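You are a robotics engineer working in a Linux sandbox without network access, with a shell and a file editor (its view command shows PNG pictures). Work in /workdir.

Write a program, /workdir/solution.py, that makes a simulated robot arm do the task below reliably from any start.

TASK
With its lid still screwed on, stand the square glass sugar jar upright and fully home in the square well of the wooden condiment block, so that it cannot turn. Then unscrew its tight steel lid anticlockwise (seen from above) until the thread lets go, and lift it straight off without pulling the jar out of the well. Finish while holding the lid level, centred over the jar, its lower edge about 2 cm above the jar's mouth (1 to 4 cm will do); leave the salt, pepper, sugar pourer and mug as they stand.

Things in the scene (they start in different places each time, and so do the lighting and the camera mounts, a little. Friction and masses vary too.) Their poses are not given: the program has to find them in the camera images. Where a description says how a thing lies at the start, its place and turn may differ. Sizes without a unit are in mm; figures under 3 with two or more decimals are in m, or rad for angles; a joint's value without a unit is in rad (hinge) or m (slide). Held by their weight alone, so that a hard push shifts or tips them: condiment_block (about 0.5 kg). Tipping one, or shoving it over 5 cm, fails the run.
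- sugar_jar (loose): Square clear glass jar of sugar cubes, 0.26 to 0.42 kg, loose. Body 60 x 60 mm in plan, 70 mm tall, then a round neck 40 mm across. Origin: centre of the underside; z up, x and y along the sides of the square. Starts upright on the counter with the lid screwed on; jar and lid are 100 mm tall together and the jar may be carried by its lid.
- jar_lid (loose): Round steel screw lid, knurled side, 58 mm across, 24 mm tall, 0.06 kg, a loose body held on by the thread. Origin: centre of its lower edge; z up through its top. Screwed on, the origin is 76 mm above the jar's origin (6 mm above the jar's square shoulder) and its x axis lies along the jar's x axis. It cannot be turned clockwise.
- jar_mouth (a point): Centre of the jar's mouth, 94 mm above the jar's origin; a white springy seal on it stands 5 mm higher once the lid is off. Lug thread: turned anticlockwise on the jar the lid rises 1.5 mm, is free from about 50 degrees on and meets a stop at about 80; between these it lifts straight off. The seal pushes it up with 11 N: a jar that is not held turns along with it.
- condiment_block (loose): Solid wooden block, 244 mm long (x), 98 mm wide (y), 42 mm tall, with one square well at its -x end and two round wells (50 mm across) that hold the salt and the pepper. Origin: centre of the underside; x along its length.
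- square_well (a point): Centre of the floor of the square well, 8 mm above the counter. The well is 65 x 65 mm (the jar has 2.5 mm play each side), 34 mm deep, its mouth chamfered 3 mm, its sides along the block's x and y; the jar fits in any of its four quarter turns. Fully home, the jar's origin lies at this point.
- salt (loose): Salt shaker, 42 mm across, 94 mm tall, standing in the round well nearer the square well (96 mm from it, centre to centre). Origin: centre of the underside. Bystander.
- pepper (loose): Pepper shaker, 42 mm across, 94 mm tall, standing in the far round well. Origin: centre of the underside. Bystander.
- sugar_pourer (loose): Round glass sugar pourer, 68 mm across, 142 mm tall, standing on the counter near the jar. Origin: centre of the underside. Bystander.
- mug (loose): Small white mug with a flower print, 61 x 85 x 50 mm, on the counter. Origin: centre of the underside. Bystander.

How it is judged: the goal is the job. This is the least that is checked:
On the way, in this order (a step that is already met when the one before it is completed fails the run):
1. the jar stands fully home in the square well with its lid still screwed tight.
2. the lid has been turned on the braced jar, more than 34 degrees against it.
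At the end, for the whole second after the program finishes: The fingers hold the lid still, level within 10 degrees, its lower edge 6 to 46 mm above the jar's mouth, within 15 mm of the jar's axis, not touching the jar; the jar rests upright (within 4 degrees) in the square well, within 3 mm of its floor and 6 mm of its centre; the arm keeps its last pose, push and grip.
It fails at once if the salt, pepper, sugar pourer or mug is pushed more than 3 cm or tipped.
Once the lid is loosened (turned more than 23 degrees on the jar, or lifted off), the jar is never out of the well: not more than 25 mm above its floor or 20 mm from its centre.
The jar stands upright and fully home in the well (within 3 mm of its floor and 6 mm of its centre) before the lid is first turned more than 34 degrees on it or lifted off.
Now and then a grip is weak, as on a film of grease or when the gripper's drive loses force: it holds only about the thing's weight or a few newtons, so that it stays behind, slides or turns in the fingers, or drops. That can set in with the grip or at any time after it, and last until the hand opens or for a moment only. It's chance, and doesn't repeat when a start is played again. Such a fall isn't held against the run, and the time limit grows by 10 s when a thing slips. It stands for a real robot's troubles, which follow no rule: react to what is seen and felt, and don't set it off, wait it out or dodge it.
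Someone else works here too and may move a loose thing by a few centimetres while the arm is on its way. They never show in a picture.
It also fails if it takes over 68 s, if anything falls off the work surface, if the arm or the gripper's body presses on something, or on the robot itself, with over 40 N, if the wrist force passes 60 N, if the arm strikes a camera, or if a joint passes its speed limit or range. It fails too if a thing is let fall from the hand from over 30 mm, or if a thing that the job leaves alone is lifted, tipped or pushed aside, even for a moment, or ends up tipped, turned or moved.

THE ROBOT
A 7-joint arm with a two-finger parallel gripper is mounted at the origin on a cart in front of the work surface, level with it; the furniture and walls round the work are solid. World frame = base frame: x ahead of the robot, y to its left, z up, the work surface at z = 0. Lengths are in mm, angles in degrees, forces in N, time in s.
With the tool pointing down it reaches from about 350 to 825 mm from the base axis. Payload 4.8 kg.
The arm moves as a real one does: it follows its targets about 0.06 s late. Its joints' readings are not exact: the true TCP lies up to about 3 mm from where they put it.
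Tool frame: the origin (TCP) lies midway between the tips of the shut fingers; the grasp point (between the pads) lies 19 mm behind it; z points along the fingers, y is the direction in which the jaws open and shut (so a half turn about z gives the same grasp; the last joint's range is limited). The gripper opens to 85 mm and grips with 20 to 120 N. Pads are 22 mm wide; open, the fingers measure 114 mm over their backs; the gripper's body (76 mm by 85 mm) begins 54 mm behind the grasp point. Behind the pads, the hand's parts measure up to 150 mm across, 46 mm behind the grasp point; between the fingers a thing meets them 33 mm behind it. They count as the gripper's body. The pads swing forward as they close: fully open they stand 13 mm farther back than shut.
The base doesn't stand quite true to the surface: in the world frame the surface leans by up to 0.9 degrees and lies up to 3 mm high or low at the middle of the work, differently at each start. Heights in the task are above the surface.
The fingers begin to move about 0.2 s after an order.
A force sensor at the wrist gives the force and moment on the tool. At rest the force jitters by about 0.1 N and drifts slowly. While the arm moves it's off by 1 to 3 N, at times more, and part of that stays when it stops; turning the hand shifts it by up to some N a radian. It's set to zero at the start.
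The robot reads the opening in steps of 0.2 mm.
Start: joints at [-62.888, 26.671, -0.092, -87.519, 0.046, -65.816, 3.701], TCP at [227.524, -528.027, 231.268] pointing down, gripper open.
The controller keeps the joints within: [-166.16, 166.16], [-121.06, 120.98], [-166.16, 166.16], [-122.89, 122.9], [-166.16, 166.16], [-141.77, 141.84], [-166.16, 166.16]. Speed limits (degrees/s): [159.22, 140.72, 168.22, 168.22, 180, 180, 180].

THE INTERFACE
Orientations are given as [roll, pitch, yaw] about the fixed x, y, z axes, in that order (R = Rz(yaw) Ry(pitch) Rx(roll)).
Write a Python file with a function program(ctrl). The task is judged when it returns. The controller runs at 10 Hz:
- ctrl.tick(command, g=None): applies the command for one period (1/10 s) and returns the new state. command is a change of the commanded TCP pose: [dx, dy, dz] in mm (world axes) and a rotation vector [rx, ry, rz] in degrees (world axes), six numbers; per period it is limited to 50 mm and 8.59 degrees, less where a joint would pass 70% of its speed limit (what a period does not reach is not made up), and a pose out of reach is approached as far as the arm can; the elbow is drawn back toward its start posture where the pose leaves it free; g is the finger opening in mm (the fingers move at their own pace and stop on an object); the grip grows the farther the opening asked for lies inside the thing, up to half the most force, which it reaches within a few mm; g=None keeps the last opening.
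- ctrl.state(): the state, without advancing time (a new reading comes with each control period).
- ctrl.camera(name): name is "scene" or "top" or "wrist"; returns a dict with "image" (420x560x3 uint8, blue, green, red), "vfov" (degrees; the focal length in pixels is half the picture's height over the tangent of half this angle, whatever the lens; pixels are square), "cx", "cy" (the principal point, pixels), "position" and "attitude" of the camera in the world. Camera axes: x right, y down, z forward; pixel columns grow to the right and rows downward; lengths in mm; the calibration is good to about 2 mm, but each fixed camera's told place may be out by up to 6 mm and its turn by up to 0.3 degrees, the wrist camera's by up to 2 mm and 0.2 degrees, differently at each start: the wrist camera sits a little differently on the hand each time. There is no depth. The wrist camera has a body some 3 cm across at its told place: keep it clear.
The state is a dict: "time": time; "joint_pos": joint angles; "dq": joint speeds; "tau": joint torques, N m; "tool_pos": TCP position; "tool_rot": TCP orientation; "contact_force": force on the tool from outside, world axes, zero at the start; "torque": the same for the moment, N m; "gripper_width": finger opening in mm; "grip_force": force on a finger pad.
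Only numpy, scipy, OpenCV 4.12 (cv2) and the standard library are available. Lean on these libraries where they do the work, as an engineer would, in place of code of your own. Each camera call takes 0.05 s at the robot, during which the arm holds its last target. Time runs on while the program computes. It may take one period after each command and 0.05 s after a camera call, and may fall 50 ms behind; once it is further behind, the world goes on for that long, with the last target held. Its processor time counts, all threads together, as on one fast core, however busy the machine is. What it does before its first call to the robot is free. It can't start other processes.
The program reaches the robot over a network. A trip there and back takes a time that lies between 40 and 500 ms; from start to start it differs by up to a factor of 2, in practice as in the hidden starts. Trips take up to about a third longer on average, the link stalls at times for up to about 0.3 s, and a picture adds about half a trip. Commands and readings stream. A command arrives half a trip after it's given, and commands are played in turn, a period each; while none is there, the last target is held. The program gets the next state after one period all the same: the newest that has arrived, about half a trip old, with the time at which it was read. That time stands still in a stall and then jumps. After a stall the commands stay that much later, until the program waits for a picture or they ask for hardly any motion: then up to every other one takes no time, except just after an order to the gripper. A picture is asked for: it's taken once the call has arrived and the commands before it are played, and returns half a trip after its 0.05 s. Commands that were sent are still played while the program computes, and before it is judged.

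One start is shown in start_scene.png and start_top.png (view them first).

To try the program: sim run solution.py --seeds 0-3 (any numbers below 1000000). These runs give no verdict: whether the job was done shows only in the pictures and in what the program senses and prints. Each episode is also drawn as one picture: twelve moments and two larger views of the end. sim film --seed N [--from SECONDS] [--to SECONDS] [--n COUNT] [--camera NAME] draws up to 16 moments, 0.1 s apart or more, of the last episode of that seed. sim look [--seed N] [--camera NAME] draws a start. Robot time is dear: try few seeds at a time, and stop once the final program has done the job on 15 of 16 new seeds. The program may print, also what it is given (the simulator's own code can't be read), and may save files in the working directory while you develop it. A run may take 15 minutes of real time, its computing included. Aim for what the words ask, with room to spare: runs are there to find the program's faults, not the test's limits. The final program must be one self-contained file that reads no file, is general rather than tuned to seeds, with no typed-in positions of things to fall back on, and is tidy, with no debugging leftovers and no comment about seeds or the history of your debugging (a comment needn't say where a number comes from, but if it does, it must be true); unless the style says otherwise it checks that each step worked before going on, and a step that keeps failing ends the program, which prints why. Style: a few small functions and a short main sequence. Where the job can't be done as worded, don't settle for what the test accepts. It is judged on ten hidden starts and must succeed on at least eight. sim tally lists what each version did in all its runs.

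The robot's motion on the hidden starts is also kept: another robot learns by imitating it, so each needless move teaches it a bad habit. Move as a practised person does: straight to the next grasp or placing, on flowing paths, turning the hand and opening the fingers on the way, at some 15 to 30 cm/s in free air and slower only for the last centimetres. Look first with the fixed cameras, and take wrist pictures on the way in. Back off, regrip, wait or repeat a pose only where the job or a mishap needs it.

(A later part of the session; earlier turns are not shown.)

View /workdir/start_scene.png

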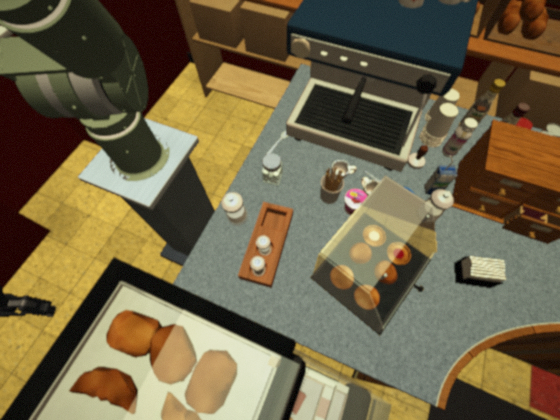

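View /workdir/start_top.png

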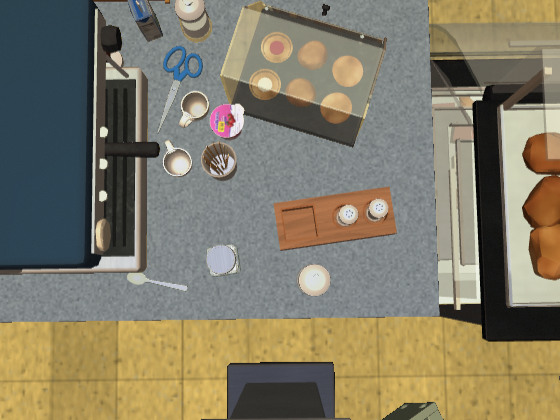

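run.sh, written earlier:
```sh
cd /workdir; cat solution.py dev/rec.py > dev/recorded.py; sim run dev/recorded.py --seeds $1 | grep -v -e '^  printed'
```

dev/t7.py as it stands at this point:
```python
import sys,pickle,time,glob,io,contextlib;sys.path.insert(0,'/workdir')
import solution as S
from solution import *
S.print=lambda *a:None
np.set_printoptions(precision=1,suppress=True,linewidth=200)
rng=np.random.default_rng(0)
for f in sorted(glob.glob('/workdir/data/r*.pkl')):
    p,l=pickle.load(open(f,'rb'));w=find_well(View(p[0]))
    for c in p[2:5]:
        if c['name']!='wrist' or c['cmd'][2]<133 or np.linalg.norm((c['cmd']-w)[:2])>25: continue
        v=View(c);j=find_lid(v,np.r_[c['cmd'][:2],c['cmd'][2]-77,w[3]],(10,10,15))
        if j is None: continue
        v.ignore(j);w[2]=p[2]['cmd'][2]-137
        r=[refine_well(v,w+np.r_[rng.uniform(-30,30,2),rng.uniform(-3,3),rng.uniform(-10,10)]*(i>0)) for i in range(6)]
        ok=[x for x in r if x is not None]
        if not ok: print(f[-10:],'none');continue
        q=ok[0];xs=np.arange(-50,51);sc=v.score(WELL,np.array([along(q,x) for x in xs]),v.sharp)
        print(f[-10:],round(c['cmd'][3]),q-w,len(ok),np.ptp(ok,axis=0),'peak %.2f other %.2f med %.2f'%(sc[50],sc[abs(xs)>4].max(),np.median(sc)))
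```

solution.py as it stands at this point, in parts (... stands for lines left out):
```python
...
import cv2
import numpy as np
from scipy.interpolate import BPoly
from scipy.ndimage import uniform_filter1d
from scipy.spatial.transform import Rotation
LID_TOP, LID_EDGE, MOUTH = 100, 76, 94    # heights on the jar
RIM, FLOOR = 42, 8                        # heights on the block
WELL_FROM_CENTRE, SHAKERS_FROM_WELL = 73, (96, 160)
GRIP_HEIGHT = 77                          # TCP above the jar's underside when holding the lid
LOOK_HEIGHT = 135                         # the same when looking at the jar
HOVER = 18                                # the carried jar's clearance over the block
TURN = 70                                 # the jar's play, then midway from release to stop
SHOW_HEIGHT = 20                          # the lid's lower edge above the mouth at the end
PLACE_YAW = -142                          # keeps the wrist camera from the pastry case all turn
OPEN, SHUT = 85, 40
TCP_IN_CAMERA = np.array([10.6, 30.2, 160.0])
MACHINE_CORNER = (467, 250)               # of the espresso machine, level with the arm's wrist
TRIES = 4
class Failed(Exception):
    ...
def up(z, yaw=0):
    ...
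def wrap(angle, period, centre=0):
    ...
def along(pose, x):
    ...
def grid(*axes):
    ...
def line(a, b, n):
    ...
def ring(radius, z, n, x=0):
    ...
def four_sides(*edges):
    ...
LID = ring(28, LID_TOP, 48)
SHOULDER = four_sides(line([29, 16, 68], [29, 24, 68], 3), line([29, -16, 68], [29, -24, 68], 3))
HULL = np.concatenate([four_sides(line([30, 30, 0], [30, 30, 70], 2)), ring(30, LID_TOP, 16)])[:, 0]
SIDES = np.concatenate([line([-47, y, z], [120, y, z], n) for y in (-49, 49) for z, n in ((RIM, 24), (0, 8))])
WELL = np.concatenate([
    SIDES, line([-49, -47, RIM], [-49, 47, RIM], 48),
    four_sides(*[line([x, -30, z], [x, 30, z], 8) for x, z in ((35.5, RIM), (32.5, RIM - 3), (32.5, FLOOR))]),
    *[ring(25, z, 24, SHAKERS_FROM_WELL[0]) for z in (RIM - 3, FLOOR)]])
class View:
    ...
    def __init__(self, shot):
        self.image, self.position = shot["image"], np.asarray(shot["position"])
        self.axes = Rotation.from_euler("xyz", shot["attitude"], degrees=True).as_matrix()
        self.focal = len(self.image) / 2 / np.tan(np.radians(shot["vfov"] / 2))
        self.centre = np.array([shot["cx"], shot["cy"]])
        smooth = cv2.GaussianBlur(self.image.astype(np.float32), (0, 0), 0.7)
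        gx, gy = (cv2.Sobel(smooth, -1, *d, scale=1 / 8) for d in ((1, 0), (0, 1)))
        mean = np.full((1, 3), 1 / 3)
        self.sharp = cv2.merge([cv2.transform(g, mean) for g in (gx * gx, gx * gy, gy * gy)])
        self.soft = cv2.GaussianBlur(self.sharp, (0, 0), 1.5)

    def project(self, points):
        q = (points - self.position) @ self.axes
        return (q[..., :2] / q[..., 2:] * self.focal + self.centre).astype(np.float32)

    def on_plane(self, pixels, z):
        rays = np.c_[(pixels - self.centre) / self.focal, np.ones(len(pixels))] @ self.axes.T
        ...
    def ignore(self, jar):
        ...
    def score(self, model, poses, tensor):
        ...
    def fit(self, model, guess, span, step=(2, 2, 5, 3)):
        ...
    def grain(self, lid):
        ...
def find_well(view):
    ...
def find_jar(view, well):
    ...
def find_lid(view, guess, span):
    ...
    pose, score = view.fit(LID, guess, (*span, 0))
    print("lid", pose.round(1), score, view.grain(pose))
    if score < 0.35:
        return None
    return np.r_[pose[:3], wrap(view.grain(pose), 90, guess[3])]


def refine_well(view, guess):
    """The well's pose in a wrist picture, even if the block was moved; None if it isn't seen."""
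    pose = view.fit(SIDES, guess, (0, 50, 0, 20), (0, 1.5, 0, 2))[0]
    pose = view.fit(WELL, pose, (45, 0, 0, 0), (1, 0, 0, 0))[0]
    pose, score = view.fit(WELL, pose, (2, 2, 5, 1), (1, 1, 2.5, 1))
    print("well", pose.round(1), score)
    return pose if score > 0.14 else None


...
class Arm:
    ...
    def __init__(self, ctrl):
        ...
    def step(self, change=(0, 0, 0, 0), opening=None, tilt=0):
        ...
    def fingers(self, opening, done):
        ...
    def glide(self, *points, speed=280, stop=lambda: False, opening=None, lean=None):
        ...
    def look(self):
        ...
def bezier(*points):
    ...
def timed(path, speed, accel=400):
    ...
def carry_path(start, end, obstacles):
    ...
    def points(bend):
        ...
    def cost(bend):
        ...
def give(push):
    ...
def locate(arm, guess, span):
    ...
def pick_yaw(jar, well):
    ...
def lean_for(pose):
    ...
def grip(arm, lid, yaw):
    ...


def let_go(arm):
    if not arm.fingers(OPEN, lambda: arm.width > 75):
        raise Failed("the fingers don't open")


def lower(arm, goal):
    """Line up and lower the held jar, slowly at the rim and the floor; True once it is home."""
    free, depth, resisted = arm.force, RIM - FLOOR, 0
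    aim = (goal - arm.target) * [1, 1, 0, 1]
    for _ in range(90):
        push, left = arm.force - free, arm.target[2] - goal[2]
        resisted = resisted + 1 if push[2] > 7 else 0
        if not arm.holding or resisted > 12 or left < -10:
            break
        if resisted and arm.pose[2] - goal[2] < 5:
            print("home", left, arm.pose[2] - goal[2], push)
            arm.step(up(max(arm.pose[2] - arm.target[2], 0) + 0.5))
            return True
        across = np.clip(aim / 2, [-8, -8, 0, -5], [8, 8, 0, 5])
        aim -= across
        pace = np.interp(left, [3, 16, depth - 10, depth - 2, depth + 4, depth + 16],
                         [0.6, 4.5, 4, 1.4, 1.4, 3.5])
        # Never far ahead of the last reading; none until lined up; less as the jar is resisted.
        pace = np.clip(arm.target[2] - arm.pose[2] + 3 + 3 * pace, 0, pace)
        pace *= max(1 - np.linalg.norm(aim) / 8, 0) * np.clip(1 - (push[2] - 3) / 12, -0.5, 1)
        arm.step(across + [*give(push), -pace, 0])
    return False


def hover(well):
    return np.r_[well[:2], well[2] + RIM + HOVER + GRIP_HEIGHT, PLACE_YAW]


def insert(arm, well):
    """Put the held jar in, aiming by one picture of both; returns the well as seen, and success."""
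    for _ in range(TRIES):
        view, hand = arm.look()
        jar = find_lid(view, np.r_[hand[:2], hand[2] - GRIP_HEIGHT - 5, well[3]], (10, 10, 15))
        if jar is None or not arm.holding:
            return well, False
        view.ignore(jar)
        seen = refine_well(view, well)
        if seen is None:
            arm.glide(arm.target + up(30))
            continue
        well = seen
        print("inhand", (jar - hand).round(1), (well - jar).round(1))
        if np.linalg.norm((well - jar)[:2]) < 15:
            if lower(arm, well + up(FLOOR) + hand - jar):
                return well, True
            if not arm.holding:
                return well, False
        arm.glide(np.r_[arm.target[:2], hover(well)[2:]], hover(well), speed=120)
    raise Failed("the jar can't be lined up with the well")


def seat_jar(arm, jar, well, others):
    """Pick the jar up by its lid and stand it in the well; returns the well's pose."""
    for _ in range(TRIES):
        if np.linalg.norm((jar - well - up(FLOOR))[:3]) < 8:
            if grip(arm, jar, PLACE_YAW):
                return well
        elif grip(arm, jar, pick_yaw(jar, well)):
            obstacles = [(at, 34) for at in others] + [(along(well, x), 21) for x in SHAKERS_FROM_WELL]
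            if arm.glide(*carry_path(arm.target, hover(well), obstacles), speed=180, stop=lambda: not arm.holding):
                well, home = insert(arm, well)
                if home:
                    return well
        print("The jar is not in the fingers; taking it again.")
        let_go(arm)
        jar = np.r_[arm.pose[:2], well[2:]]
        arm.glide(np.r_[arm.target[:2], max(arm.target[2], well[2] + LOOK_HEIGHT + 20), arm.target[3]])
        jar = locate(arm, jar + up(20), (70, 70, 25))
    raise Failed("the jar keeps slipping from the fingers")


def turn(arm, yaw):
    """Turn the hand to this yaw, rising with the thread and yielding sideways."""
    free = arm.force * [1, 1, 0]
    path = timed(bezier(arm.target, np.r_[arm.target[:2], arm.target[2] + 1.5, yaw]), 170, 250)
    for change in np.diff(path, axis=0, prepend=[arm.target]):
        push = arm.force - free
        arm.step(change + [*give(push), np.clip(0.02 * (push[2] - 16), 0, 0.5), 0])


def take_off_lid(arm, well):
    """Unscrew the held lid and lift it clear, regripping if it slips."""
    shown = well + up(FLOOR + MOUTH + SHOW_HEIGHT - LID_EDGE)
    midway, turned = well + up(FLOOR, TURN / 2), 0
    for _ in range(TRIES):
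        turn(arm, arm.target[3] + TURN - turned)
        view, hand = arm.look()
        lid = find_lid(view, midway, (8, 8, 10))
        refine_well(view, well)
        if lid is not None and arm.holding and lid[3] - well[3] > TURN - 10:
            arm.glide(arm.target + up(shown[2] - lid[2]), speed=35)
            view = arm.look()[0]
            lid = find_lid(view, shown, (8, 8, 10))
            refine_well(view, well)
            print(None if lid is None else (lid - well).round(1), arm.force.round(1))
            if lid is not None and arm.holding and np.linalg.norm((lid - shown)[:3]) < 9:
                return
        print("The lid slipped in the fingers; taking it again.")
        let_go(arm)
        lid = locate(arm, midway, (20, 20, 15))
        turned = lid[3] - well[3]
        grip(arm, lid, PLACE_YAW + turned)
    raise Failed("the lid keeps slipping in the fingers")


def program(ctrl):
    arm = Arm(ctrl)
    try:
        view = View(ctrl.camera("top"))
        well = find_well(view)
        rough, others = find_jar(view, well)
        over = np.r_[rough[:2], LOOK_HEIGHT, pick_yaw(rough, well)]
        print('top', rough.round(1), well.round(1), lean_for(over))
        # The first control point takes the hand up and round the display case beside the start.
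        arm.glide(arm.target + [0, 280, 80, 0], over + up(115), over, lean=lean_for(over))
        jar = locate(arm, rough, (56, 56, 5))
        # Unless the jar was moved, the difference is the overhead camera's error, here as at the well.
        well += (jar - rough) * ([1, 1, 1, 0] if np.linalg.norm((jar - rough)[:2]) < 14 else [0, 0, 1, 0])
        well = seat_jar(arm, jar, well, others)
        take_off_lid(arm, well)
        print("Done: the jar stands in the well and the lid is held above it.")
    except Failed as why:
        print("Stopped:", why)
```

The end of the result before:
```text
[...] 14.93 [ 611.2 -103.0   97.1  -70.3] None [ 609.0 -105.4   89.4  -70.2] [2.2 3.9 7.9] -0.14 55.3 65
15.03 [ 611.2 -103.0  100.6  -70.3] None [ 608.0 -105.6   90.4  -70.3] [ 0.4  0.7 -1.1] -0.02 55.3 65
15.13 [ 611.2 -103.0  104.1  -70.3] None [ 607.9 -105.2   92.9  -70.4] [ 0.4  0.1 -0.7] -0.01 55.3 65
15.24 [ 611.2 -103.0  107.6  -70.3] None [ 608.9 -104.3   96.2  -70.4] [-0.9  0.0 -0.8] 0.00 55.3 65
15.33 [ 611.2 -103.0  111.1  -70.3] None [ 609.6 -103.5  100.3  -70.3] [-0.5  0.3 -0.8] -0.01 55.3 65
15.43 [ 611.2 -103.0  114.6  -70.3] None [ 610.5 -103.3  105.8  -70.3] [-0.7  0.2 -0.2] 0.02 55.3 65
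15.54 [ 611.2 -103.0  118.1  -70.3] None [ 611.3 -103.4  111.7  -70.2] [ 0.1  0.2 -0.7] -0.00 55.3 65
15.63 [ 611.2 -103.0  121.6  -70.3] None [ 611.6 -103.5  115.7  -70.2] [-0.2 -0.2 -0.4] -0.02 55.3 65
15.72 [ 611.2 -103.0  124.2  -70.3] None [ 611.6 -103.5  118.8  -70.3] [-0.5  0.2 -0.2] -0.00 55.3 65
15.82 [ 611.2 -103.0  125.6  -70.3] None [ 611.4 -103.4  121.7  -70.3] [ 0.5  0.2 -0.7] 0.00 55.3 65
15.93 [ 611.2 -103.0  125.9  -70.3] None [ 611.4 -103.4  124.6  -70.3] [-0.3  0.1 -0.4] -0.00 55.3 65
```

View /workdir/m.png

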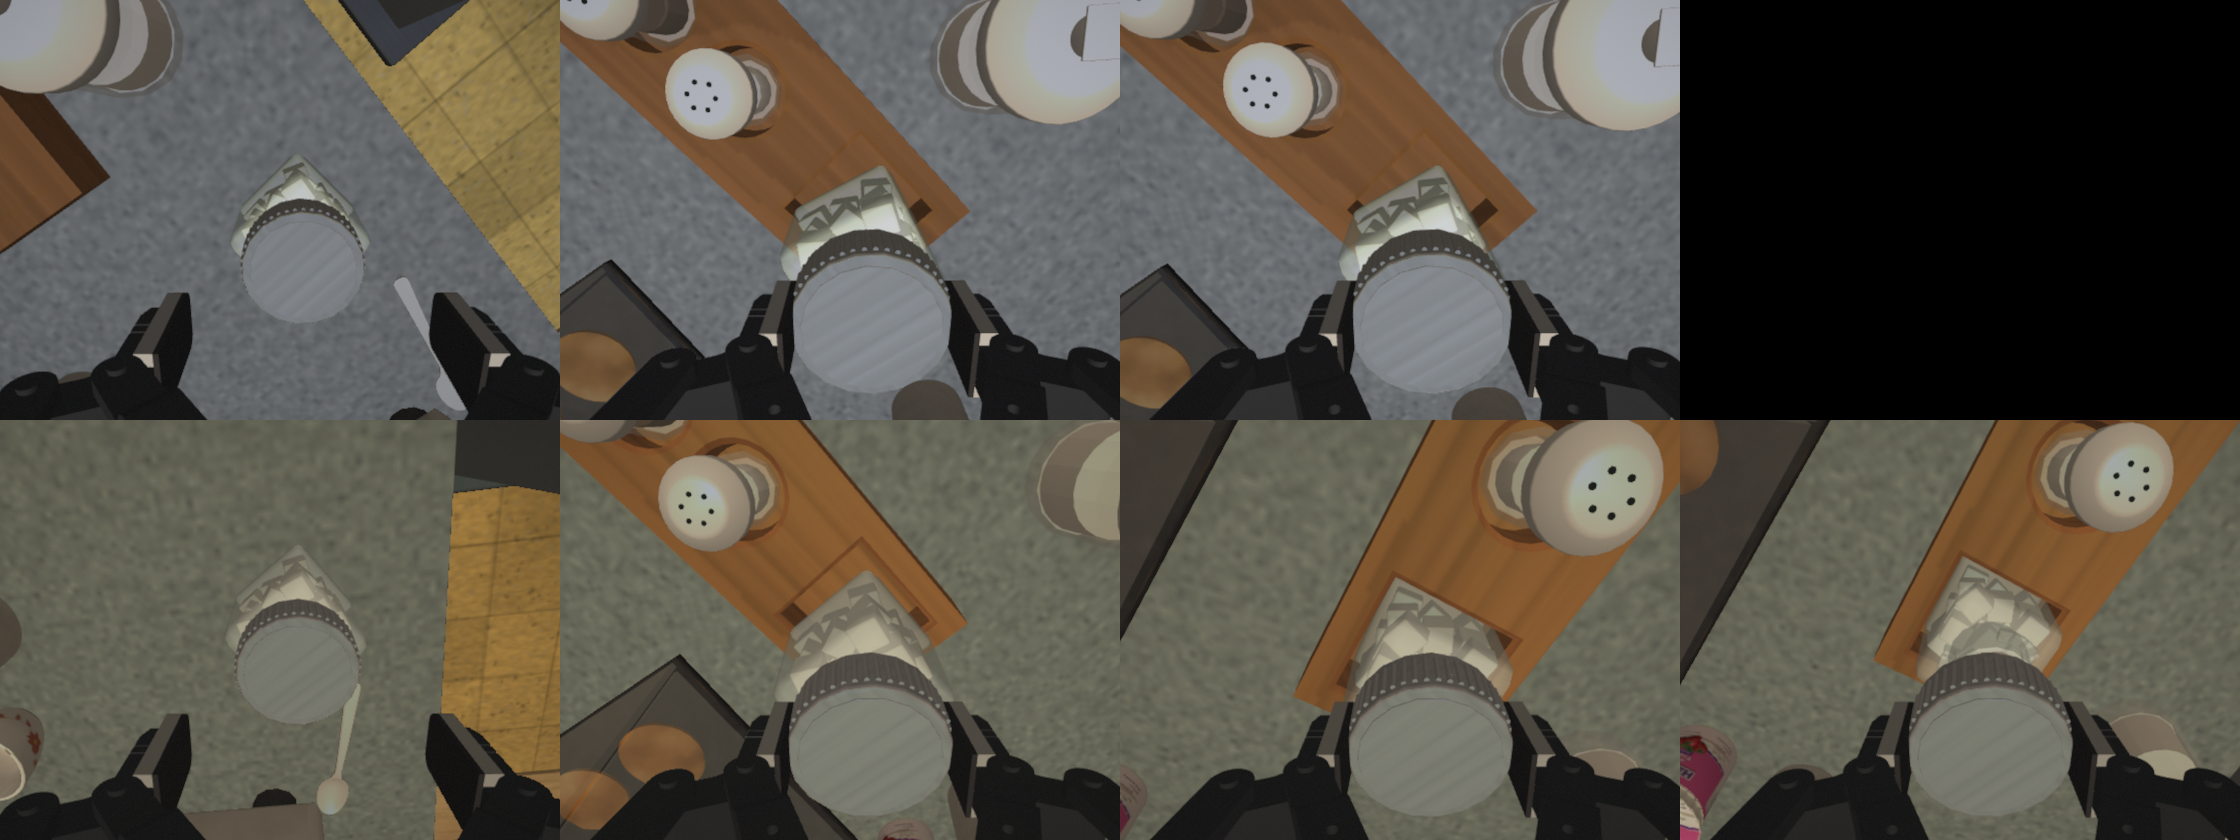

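```bash
cd /workdir; cat > dev/t8.py <<'E'
import sys,pickle,time,glob;sys.path.insert(0,'/workdir')
import solution as S
from solution import *
S.print=lambda *a:None
np.set_printoptions(precision=1,suppress=True,linewidth=200)
BASE=four_sides(line([26.7,-22,0],[26.7,22,0],16))
SH=four_sides(line([28.3,14,68],[28.3,24,68],4),line([28.3,-14,68],[28.3,-24,68],4))
I=[]
for f in sorted(glob.glob('/workdir/data/r*.pkl')):
    p,l=pickle.load(open(f,'rb'));w=find_well(View(p[0]))
    for c in p[2:4]:
        if c['cmd'][2]<133 or np.linalg.norm((c['cmd']-w)[:2])>25: continue
        v=View(c);j=find_lid(v,np.r_[c['cmd'][:2],c['cmd'][2]-77,w[3]],(10,10,15))
        g=np.r_[j[:3],c['cmd'][3]]
        b,sc=v.fit(BASE,j,(20,20,0,10),(1,1,0,2));d=Rotation.from_euler('z',-g[3],degrees=True).apply((b-j)[:3])
        print(f[-10:],round(c['cmd'][3]),d,round(b[3]-j[3],1),round(sc,2),round(v.score(BASE,j[None],v.sharp)[0],2))
        if len(I)<6 and f[-9:-4] in('48111','60834','43500','39993','71231'):
            k=3;im=cv2.resize(cv2.convertScaleAbs(v.image,alpha=1.4),None,fx=k,fy=k,interpolation=cv2.INTER_CUBIC)
            for m,q,col in((BASE,j,(255,0,0)),(SH,j,(255,0,0)),(LID,j,(255,0,0)),(BASE,b,(0,0,255))):
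                for u in v.project(Rotation.from_euler('z',q[3],degrees=True).apply(m[:,0])+q[:3]): cv2.circle(im,tuple(((u+.5)*k-.5).round().astype(int)),2,col,-1)
            I.append(im[400:1230,600:1260])
I+=[I[0]*0]*(6-len(I))
cv2.imwrite('/workdir/m.png',np.vstack([np.hstack(I[:3]),np.hstack(I[3:])]))
E
OMP_NUM_THREADS=1 python3 dev/t8.py
```

View /workdir/m.png

```text
r26567.pkl -135 [ 1.2 -1.1  0. ] -4.2 0.23 0.2
r32794.pkl -135 [-0.7 -0.2  0. ] -0.2 0.31 0.27
r37638.pkl -88 [ 12.7 -17.5   0. ] 3.2 0.33 0.07
r39655.pkl -102 [10.8  3.   0. ] 2.8 0.28 0.04
r39993.pkl -142 [ 0.1 -0.2  0. ] 0.5 0.28 0.27
r43500.pkl -142 [-20.   -0.3   0. ] -0.2 0.25 0.2
r48111.pkl -142 [-1.8 -1.   0. ] -8.5 0.29 0.1
r48111.pkl -142 [-2.1 -0.6  0. ] -7.4 0.28 0.08
r55426.pkl -135 [-18.6  -5.6   0. ] 7.4 0.23 0.2
r57711.pkl -104 [12.9  3.2  0. ] 0.4 0.31 0.11
r60834.pkl -142 [-0.2 -1.   0. ] -0.5 0.26 0.21
r71231.pkl -135 [-0.3 -0.7  0. ] -0.7 0.28 0.24
r74383.pkl -77 [15.5  0.8  0. ] -2.5 0.28 0.18
```

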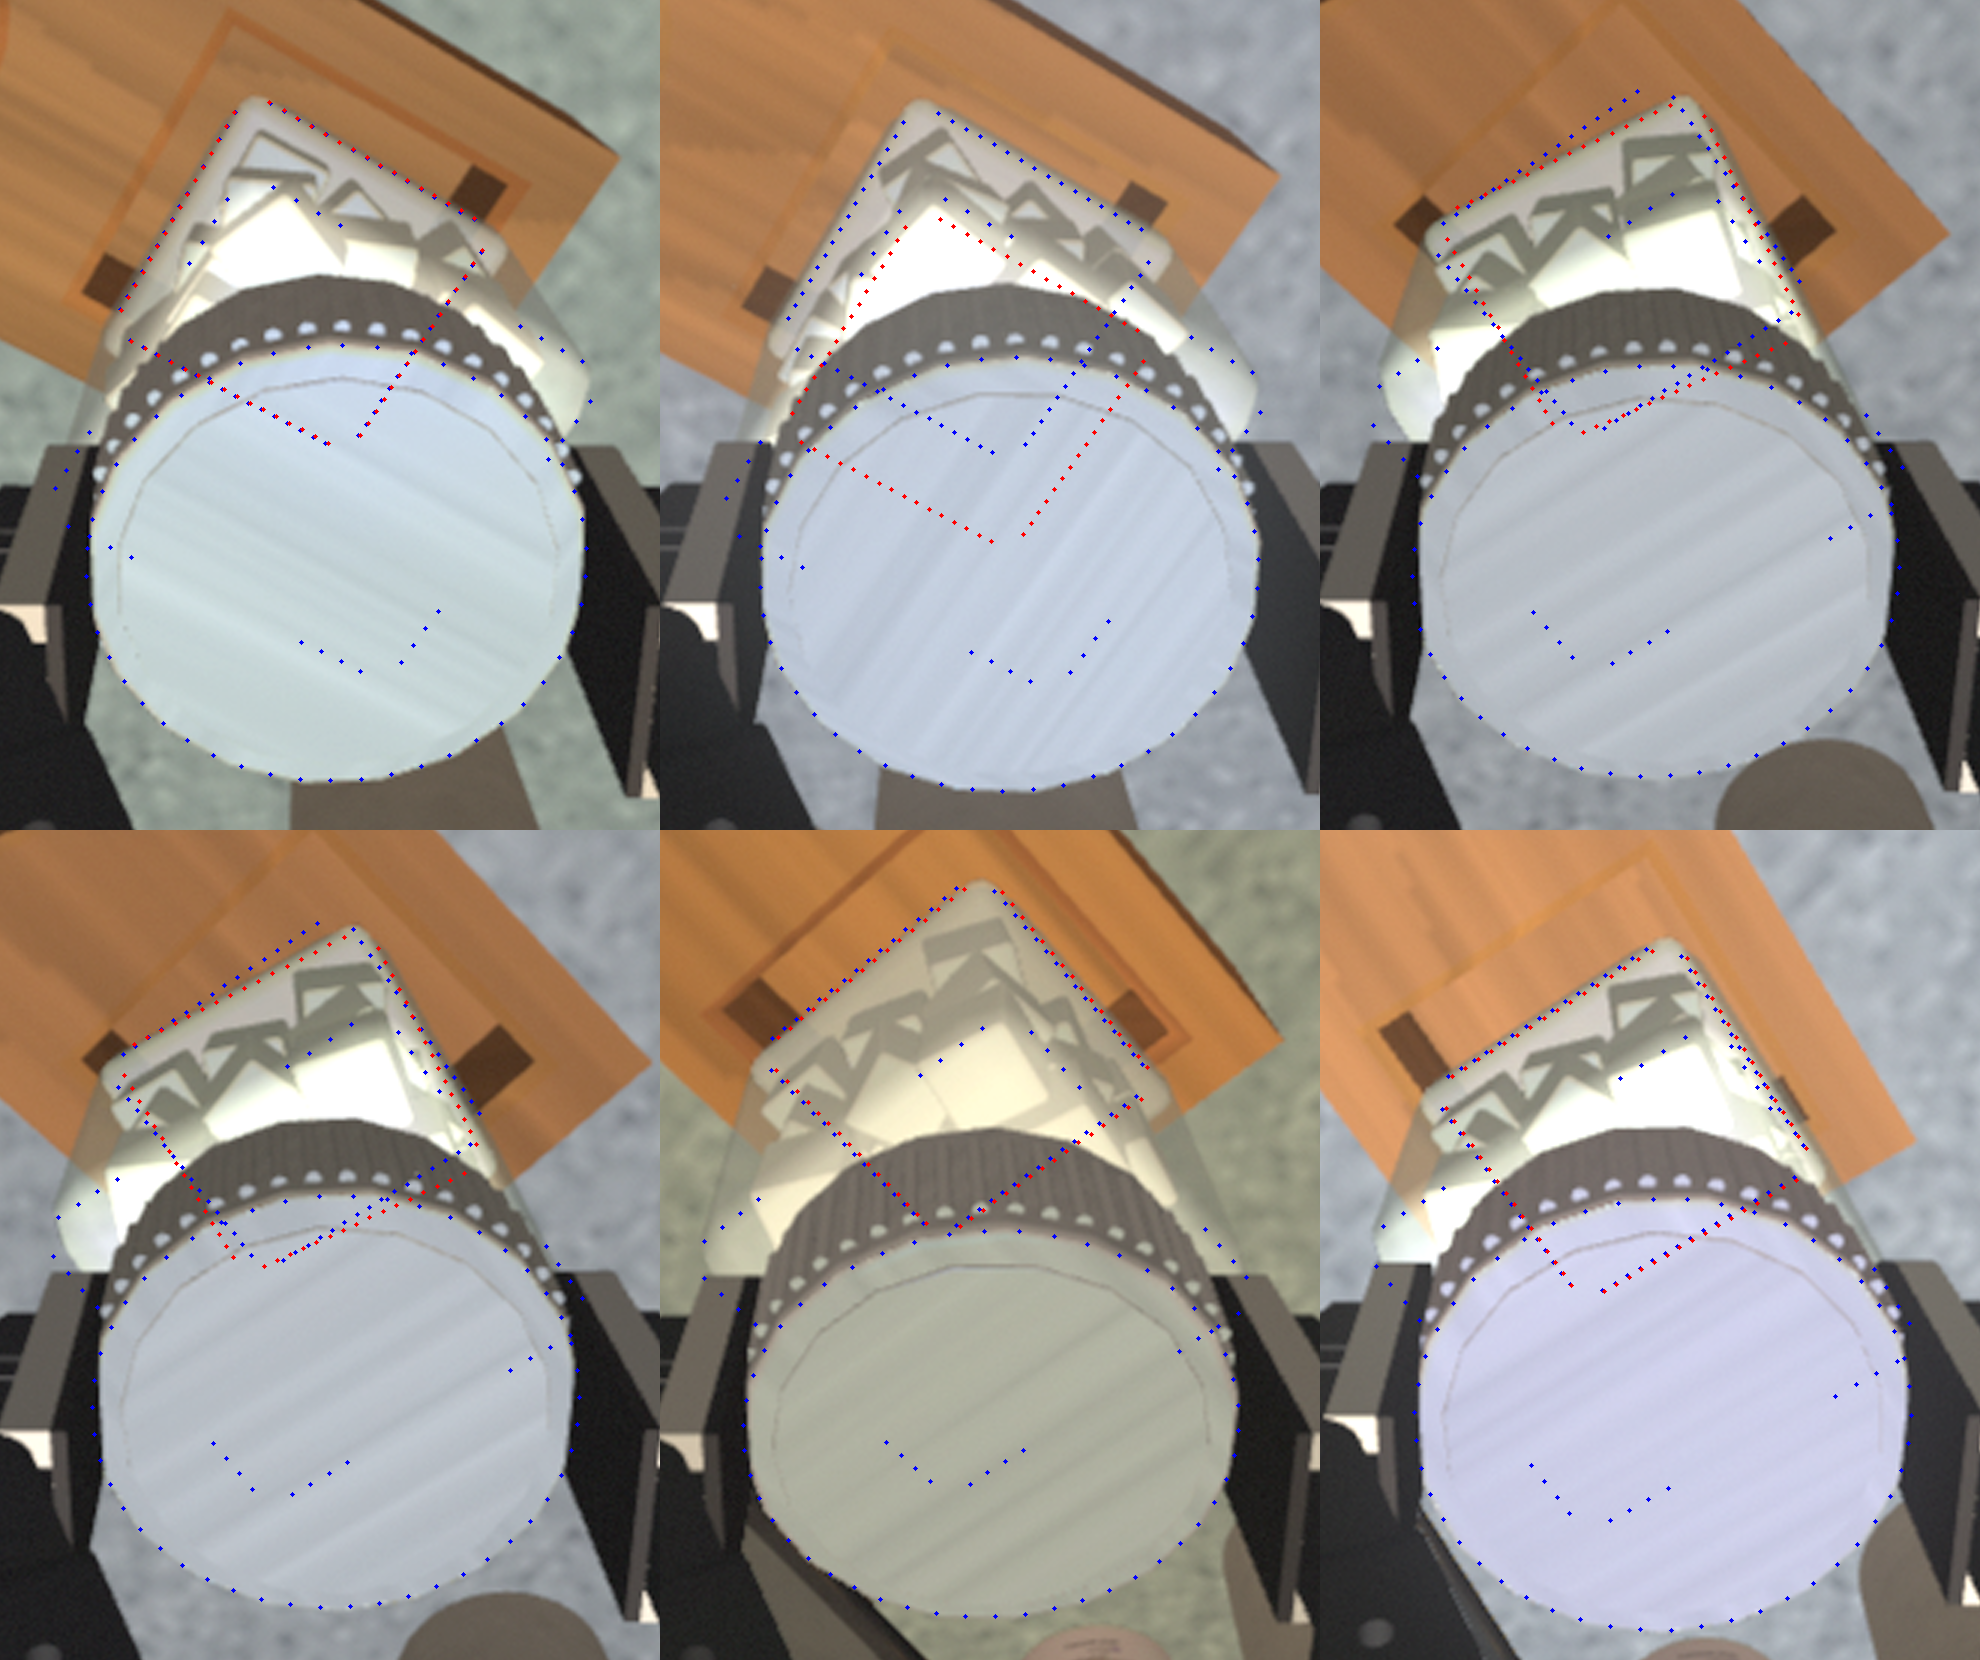

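```bash
cd /workdir; sim film --seed 7 --from 5.9 --to 7.0 --n 12 --camera wrist
```

View /workdir/pics/part_2_7.png

```text
picture: /workdir/pics/part_2_7.png
```

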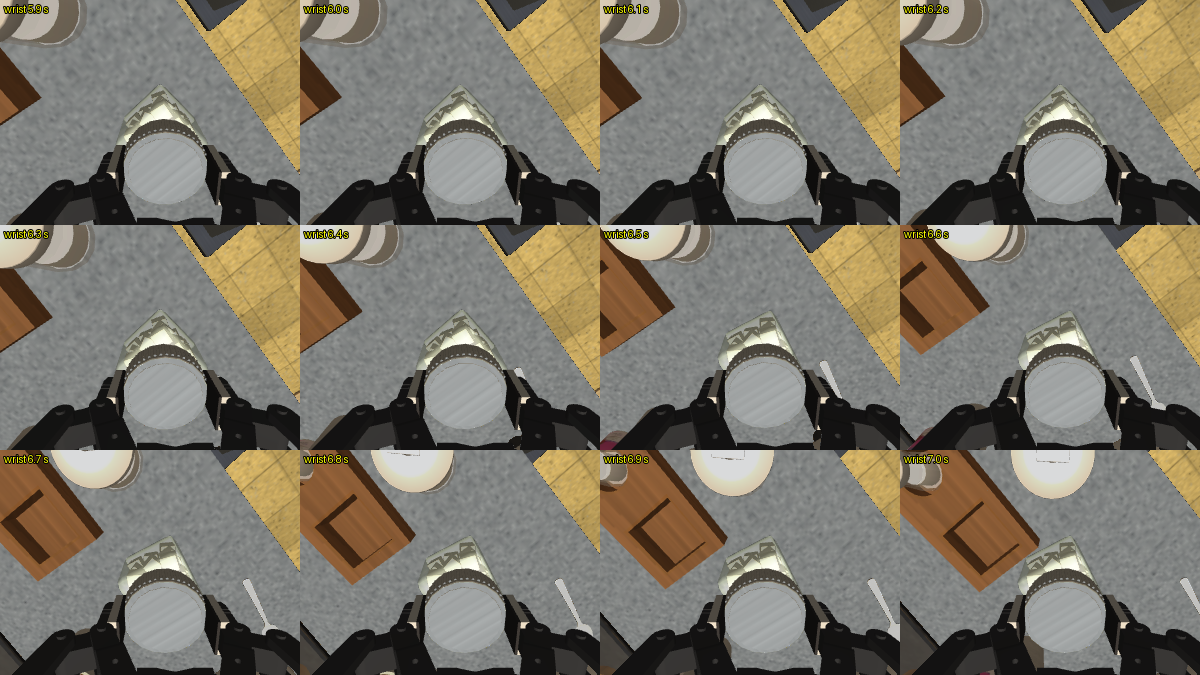

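```bash
cd /workdir; cat > dev/t9.py <<'E'
import sys,pickle,time,glob;sys.path.insert(0,'/workdir')
import solution as S
from solution import *
S.print=lambda *a:None
o=[]
for f in sorted(glob.glob('/workdir/data/r*.pkl')):
    p,l=pickle.load(open(f,'rb'));w=find_well(View(p[0]))
    c=p[2];v=View(c);j=find_lid(v,np.r_[c['cmd'][:2],c['cmd'][2]-77,w[3]],(10,10,15))
    o.append((round((j[3]-c['cmd'][3])%90,1),round(c['s']['gripper_width'],2),round(c['s']['grip_force'],1),f[-10:]))
for x in sorted(o): print(*x)
E
python3 dev/t9.py
```

```text
0.5 54.96 65.2 r74383.pkl
30.8 55.33 64.0 r26567.pkl
33.4 55.15 64.3 r71231.pkl
34.9 54.6 69.9 r48111.pkl
36.6 54.96 65.3 r32794.pkl
40.0 55.15 64.1 r55426.pkl
40.2 55.33 64.1 r60834.pkl
59.9 55.33 64.1 r39993.pkl
60.0 56.06 64.2 r43500.pkl
89.2 54.96 65.6 r39655.pkl
89.3 55.15 65.8 r57711.pkl
89.5 54.96 65.3 r37638.pkl
```

```bash
cd /workdir; python3 - <<'E'
s=open('solution.py').read()
a=s.index("        smooth = cv2.GaussianBlur(self.image");b=s.index("    def project(")
s=s[:a]+'''        self.find_edges(np.eye(3) / np.sqrt(3))

    def find_edges(self, mix):
        """Gradient tensors, sharp and blurred, of the picture with its colours mixed by these rows."""
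        smooth = cv2.GaussianBlur(cv2.transform(self.image.astype(np.float32), mix), (0, 0), 0.7)
        gx, gy = (cv2.Sobel(smooth, -1, *d, scale=1 / 8) for d in ((1, 0), (0, 1)))
        total = np.ones((1, len(mix)))
        self.sharp = cv2.merge([cv2.transform(g, total) for g in (gx * gx, gx * gy, gy * gy)])
        self.soft = cv2.GaussianBlur(self.sharp, (0, 0), 1.5)

'''+s[b:]
s=s.replace("HULL = ","BASE = four_sides(line([27, -22, 0], [27, 22, 0], 16))\nHULL = ")
s=s.replace("def refine_well(",'''def find_base(view, lid):
    """Pose of the held jar's underside, grey against the wood; a slip can twist or swing it."""
    view.find_edges(np.array([[-1.0, 0, 1]]))
    toward = Rotation.from_euler("z", -lid[3], degrees=True).apply(view.position - lid[:3])
    facing = BASE[:, 0] * (abs(BASE[:, 0]) > 26) @ toward > 27 * 27
    pose, score = view.fit(BASE[facing], lid, (12, 12, 0, 30), (1.5, 1.5, 0, 3))
    print("base", (pose - lid).round(1), score)
    return pose if score > 0.3 else lid


def refine_well(''')
open('solution.py','w').write(s)
t=open('dev/t7.py').read()
t=t.replace("v.ignore(j)","t=time.process_time();S.print=print;j=find_base(v,j);S.print=lambda *a:None;v.ignore(j)")
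open('dev/t7.py','w').write(t)
E
OMP_NUM_THREADS=1 python3 dev/t7.py
```

```text
base [-2.2 -0.5  0.   0.4] 0.6973271
r26567.pkl -135 [10.6  1.7  0.6  0.1] 6 [0.4 0.  0.2 0.3] peak 0.19 other 0.15 med 0.12
base [-1.   0.4  0.   0.1] 0.6198653
r32794.pkl -135 [ 1.5 -1.4 -1.1 -0. ] 6 [0.1 0.1 0.2 0.1] peak 0.26 other 0.19 med 0.14
base [ 1.7 -0.9  0.   0. ] 0.7607883
r37638.pkl -88 [ 2.1  4.7  2.4 -0.2] 6 [0.1 0.  0.2 0. ] peak 0.19 other 0.16 med 0.11
base [2.1 0.3 0.  0.9] 0.7620729
r39655.pkl -102 [-2.2 -0.8  0.4 -0.5] 6 [0.2 0.1 0.6 0.1] peak 0.20 other 0.16 med 0.11
base [-0.3 -0.8  0.  -0.5] 0.6209493
r39993.pkl -142 [ 3.8  3.4 -1.9 -0.3] 6 [0.1 0.1 0.2 0. ] peak 0.26 other 0.17 med 0.13
base [-1.1 -1.9  0.  -0.3] 0.6339933
r43500.pkl -142 [-3.8 -1.5 -2.7  0. ] 6 [0.1 0.  0.1 0. ] peak 0.23 other 0.16 med 0.13
base [-0.8  2.4  0.  -6.7] 0.64777637
r48111.pkl -142 [ 3.2  0.3 -4.  -0.1] 6 [0.1 0.4 0.5 0.1] peak 0.24 other 0.17 med 0.13
base [-0.5  2.   0.  -4.9] 0.6372447
r48111.pkl -142 [-0.5 -0.2 -3.7  0.9] 6 [0.  0.1 0.2 0.1] peak 0.25 other 0.17 med 0.13
base [-1.9 -0.4  0.   0.9] 0.70382196
r55426.pkl -135 [ 2.7  1.  -2.7 -0.4] 6 [0.1 0.1 0.2 0. ] peak 0.26 other 0.19 med 0.15
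base [ 2.6 -0.1  0.   0.6] 0.7726189
r57711.pkl -104 [-1.2  0.3  1.1  0. ] 6 [0.1 0.  0.1 0. ] peak 0.21 other 0.17 med 0.13
base [-1.   1.   0.   0.5] 0.7067114
r60834.pkl -142 [ 4.7 -4.  -4.  -0. ] 6 [0.1 0.1 0.1 0.1] peak 0.23 other 0.16 med 0.13
base [-2.4  0.1  0.   0.4] 0.7014057
r71231.pkl -135 [ 7.3 -5.1 -1.5  0.4] 6 [0.2 0.1 0.3 0.1] peak 0.21 other 0.17 med 0.13
base [-1.6 -0.5  0.  -0.4] 0.7205544
r74383.pkl -77 [ 7.7 -7.6 -1.  -0.5] 6 [0.2 0.1 0.3 0.2] peak 0.18 other 0.15 med 0.12
```

```bash
cd /workdir; python3 - <<'E'
s=open('solution.py').read()
s=s.replace("line([27, -22, 0], [27, 22, 0], 16)","line([28, -22, 0], [28, 22, 0], 16)").replace("> 27 * 27","> 28 * 28").replace("(12, 12, 0, 30), (1.5, 1.5, 0, 3)","(20, 20, 0, 28), (2, 2, 0, 4)").replace("score > 0.3 else lid","score > 0.4 else lid")
a=s.index("def lower(");b=s.index("def turn(")
s=s[:a]+'''def lower(arm, goal):
    """Line up and lower the held jar, slowly at the rim and the floor; True once it is home."""
    free, depth, resisted = arm.force, RIM - FLOOR, 0
    aim = (goal - arm.target) * [1, 1, 0, 1]
    for _ in range(90):
        push, left = arm.force - free, arm.target[2] - goal[2]
        lead = arm.pose[2] - arm.target[2]
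        if not arm.holding or resisted > 12 or left < -10:
            break
        if push[2] > 7 and left + lead < 5:
            print("home", round(left + lead, 1), resisted)
            arm.step(up(lead + 2))
            return True
        across = np.clip(aim / 2, [-8, -8, 0, -5], [8, 8, 0, 5])
        aim -= across
        pace = np.interp(left, [3, 16, depth - 10, depth - 2, depth + 4, depth + 16],
                         [0.6, 4.5, 4, 1.3, 1.3, 3.5])
        pace = np.clip(3.5 * pace + 1.5 - lead, 0, pace) * max(1 - np.linalg.norm(aim) / 8, 0)
        if push[2] > 7:    # on the chamfer: stop pressing and let it guide the jar
            resisted += 1
            pace = (0.5 if push[2] < 18 else -1.5) - lead
        arm.step(across + [*give(push), -pace, 0])
    return False


def hover(well):
    return np.r_[well[:2], well[2] + RIM + HOVER + GRIP_HEIGHT, PLACE_YAW]


def insert(arm, well):
    """Put the held jar in, aiming by one picture of both.

    Returns the well as seen and the lid's turn on the jar, which is None if the hold was lost.
    """
    for _ in range(TRIES):
        view, hand = arm.look()
        lid = find_lid(view, np.r_[hand[:2], hand[2] - GRIP_HEIGHT - 5, well[3]], (10, 10, 15))
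        if lid is None or not arm.holding:
            return well, None
        jar = find_base(view, lid)
        view.ignore(jar)
        seen = refine_well(view, well)
        if seen is None:
            arm.glide(arm.target + up(30))
            continue
        well = seen
        swing = np.degrees((jar - lid) @ (along(hand, 1) - hand) / LID_TOP)
        print("inhand", (jar - hand).round(1), (well - jar).round(1), swing)
        if np.linalg.norm((well - jar)[:2]) < 15 and abs(swing) < 3:
            if lower(arm, well + up(FLOOR) + hand - jar):
                return well, lid[3] - jar[3]
            if not arm.holding:
                return well, None
        again = hover(well) + up(max(hand[2] - lid[2] - GRIP_HEIGHT, 0))
        arm.glide(np.r_[arm.target[:2], again[2:]], again, speed=120, lean=arm.lean + swing)
    raise Failed("the jar can't be lined up with the well")


def seat_jar(arm, jar, well, others):
    """Carry the jar by its lid into the well; returns the well's pose and the lid's turn."""
    for _ in range(TRIES):
        if np.linalg.norm((jar - well - up(FLOOR))[:3]) < 8:
            if grip(arm, jar, PLACE_YAW):
                return well, wrap(jar[3] - well[3], 90)
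        elif grip(arm, jar, pick_yaw(jar, well)):
            obstacles = [(at, 34) for at in others] + [(along(well, x), 21) for x in SHAKERS_FROM_WELL]
            if arm.glide(*carry_path(arm.target, hover(well), obstacles), speed=180, stop=lambda: not arm.holding):
                well, turned = insert(arm, well)
                if turned is not None:
                    return well, turned
        print("The jar is not in the fingers; taking it again.")
        let_go(arm)
        jar = np.r_[arm.pose[:2], well[2:]]
        arm.glide(np.r_[arm.target[:2], max(arm.target[2], well[2] + LOOK_HEIGHT + 20), arm.target[3]])
        jar = locate(arm, jar + up(20), (70, 70, 25))
    raise Failed("the jar keeps slipping from the fingers")


'''+s[b:]
s=s.replace('''def turn(arm, yaw):
    """Turn the hand to this yaw, rising with the thread and yielding sideways."""''','''def turn(arm, angle):
    """Turn the hand about the vertical, yielding to the thread's rise and to side forces."""''').replace("np.r_[arm.target[:2], arm.target[2] + 1.5, yaw]","arm.target + up(0, angle)").replace("turn(arm, arm.target[3] + TURN - turned)","turn(arm, TURN - turned)")
s=s.replace("def take_off_lid(arm, well):","def take_off_lid(arm, well, turned):").replace("midway, turned = well + up(FLOOR, TURN / 2), 0","midway = well + up(FLOOR, TURN / 2)")
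s=s.replace("""        well = seat_jar(arm, jar, well, others)
        take_off_lid(arm, well)""","""        well, turned = seat_jar(arm, jar, well, others)
        take_off_lid(arm, well, turned)""")
open('solution.py','w').write(s)
E
OMP_NUM_THREADS=1 python3 dev/t7.py | grep base; bash dev/run.sh 7,10,4,12,13,14 | grep -v drawn
```

```text
base [-0.9  0.1  0.   0.6] 0.69636244
base [0.2 1.2 0.  0.2] 0.62743515
base [1.6 0.1 0.  0. ] 0.7608701
base [2.3 1.3 0.  0.9] 0.7619025
base [ 0.5  0.4  0.  -0.7] 0.60523057
base [-0.1 -0.9  0.  -0.2] 0.62479186
base [ 0.5  2.8  0.  -6.6] 0.65906847
base [ 0.7  2.5  0.  -4.6] 0.65299416
base [-0.8  0.7  0.  -0.3] 0.7009083
base [0.9 1.3 0.  0.7] 0.7729056
base [0.3 1.8 0.  0.6] 0.7091224
base [-1.3  0.8  0.   0.3] 0.7014543
base [-1.8  0.4  0.  -0.4] 0.7207215
seed 7: ran (17.06 s, 0.4 s of it while the program computed)
  peaks (forces smoothed over 0.04 s; joint_speed as a share of its limit): {'wrist_N': 11.77, 'joint_speed': 0.38}
    top [445.6  87.4   0.    3.1] [569.4 -65.2   0.  -97.7] 2
    lid [448.7  88.4   5.7   3.1] 0.57688874 -85.685036
    lid [573.3 -64.8  65.2 -97.7] 0.65399224 81.4884
    base [1.5 1.8 0.  0.7] 0.6400486
    well [572.6 -65.1   1.8 -97.8] 0.24124622
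    inhand [  2.7   2.1 -77.9  44.2] [ -2.2  -2.  -63.4  -0. ] -1.3231685196290888
    home 2.7 0
    lid [568.8 -66.9  11.9 -62.8] 0.6427935 -27.980598
    well [571.3 -65.3   2.3 -97.6] 0.1704969
    lid [571.  -66.1  51.2 -97.8] 0.612681 -27.805645
    well [568.9 -65.1   2.3 -96.8] 0.20873427
    [ -1.6  -1.   49.4 -20. ] [-0.4 -0.3 -0.6]
    Done: the jar stands in the well and the lid is held above it.
    REC 48111
seed 10: ran (17.84 s, 0.39 s of it while the program computed)
  peaks (forces smoothed over 0.04 s; joint_speed as a share of its limit): {'wrist_N': 41.52, 'joint_speed': 0.29}
    top [465.1 113.3   0.   34.9] [ 607.4  -99.6    0.  -100.2] 8
    lid [467.9 111.8   4.4  34.9] 0.535702 -54.763683
    lid [ 610.7 -103.2   64.7 -100.2] 0.63341165 78.14514
    base [0.3 1.8 0.  0.6] 0.7080618
    well [ 612.1 -103.5    0.5 -100.2] 0.23655713
    inhand [  1.5   1.2 -77.2  40.8] [  1.1  -2.2 -64.2   1. ] -0.7810356480326822
    home 1.6 0
    lid [ 609.3 -104.4   11.   -65.2] 0.5841596 -30.05783
    well [ 608.  -101.5    0.7  -99.3] 0.21429816
    lid [ 612.2 -104.1   49.8 -100.2] 0.5634356 -29.85184
    well [ 607.5 -101.9    0.4  -99.2] 0.24216354
    [  0.1  -0.6  49.2 -19.6] [-0.   0.4 -0.6]
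    Done: the jar stands in the well and the lid is held above it.
    REC 60834
seed 4: ran (19.18 s, 0.38 s of it while the program computed)
  peaks (forces smoothed over 0.04 s; joint_speed as a share of its limit): {'wrist_N': 43.67, 'joint_speed': 0.21}
    top [454.1 119.4   0.  -11.5] [ 643.3  -74.8    0.  -102.2] 10
    lid [459.7 113.5   4.4 -11.5] 0.6075824 78.70294
    lid [ 649.   -81.1   66.8 -102.2] 0.7624566 -11.864396
    base [0.5 1.5 0.  1.1] 0.699666
    well [ 650.7  -80.     1.9 -101.8] 0.24895184
    inhand [ -0.1   1.  -78.1  41.2] [  1.2  -0.5 -64.9  -1.1] -0.7641368214649675
    home 1.3 0
    lid [649.8 -82.7  12.3 -66.8] 0.67996216 57.804764
    well [ 648.2  -80.     1.4 -101.4] 0.19149503
    lid [ 651.9  -82.6   50.8 -101.8] 0.65923125 58.21631
    well [ 648.2  -80.1    1.4 -101.5] 0.24506593
    [  1.2  -2.6  48.9 -20. ] [ 0.4  0.4 -0.8]
    Done: the jar stands in the well and the lid is held above it.
    REC 71231
seed 12: ran (17.11 s, 0.47 s of it while the program computed)
  peaks (forces smoothed over 0.04 s; joint_speed as a share of its limit): {'wrist_N': 13.03, 'joint_speed': 0.41}
    top [448.2 -49.9   0.   -4.5] [588.1 -60.    0.  -99.4] 0
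    lid [448.9 -56.4   4.3  -4.5] 0.67248297 86.43459
    lid [589.6 -65.5  64.8 -99.4] 0.71378803 80.03077
    base [ 1.  -0.4  0.   0.2] 0.6474727
    well [590.3 -65.8   4.  -99.4] 0.23665127
    inhand [  1.7   0.2 -78.3  42.3] [ -0.2   0.  -60.9   0.3] -0.3175017030533424
    home 1.3 0
    lid [587.6 -67.4  12.3 -64.4] 0.71139437 -30.017082
    well [590.8 -65.6   4.2 -99.6] 0.19078326
    lid [589.9 -65.4  54.4 -99.4] 0.6972758 -29.801685
    well [589.4 -65.7   4.2 -99.1] 0.20394705
    [ -0.5   0.4  50.4 -20.4] [-0.5  0.5 -0.4]
    Done: the jar stands in the well and the lid is held above it.
    REC 24901
seed 13: ran (16.77 s, 0.38 s of it while the program computed)
  peaks (forces smoothed over 0.04 s; joint_speed as a share of its limit): {'wrist_N': 14.32, 'joint_speed': 0.41}
    top [ 488.2 -130.2    0.   -15.5] [620.6  -9.4   0.  -96.8] 0
    lid [ 480.3 -134.6    3.1  -15.5] 0.6857855 69.61921
    lid [610.8 -13.   61.6 -96.8] 0.7384763 83.35587
    base [-1.5  0.6  0.   1.3] 0.6819869
    well [613.6 -12.4   1.6 -96.9] 0.21037571
    inhand [ -2.    1.5 -76.8  46.6] [  4.3   0.  -60.   -1.5] 0.47300753185163785
    home 1.2 0
    lid [612.1 -14.   10.2 -61.9] 0.7059431 -27.311415
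    well [613.4 -13.7   2.1 -97.4] 0.16093889
    lid [614.8 -14.6  51.5 -96.9] 0.7053043 -27.314732
    well [612.1 -13.8   2.5 -97. ] 0.2112351
    [  1.3  -2.2  49.9 -20.4] [ 0.5  0.6 -0.6]
    Done: the jar stands in the well and the lid is held above it.
    REC 70630
seed 14: ran (18.06 s, 0.38 s of it while the program computed)
  peaks (forces smoothed over 0.04 s; joint_speed as a share of its limit): {'wrist_N': 41.48, 'joint_speed': 0.21}
    top [521.2 149.    0.   11.2] [595.2 -15.1   0.  -79.4] 12
    lid [525.  141.7   0.6  11.2] 0.58944535 -77.02677
    lid [600.6 -22.1  63.6 -79.4] 0.6438381 10.08962
    base [ 1.  -0.9  0.  -1.2] 0.6479086
    well [600.3 -21.1   1.6 -79.7] 0.23089014
    inhand [  0.6  -0.2 -77.9  60.9] [ -1.3   1.9 -62.    1.4] -0.11635626154952149
    home 1.0 0
    lid [597.  -22.1  10.9 -44.7] 0.61753446 78.61356
    well [596.6 -21.    2.3 -79. ] 0.17978881
    lid [600.2 -21.1  51.3 -79.7] 0.6109681 79.05408
    well [596.5 -21.2   0.9 -79.1] 0.24374893
    [ -0.   -0.1  49.7 -21.3] [-0.2  0.2 -0.7]
    Done: the jar stands in the well and the lid is held above it.
    REC 23874
6 run
```

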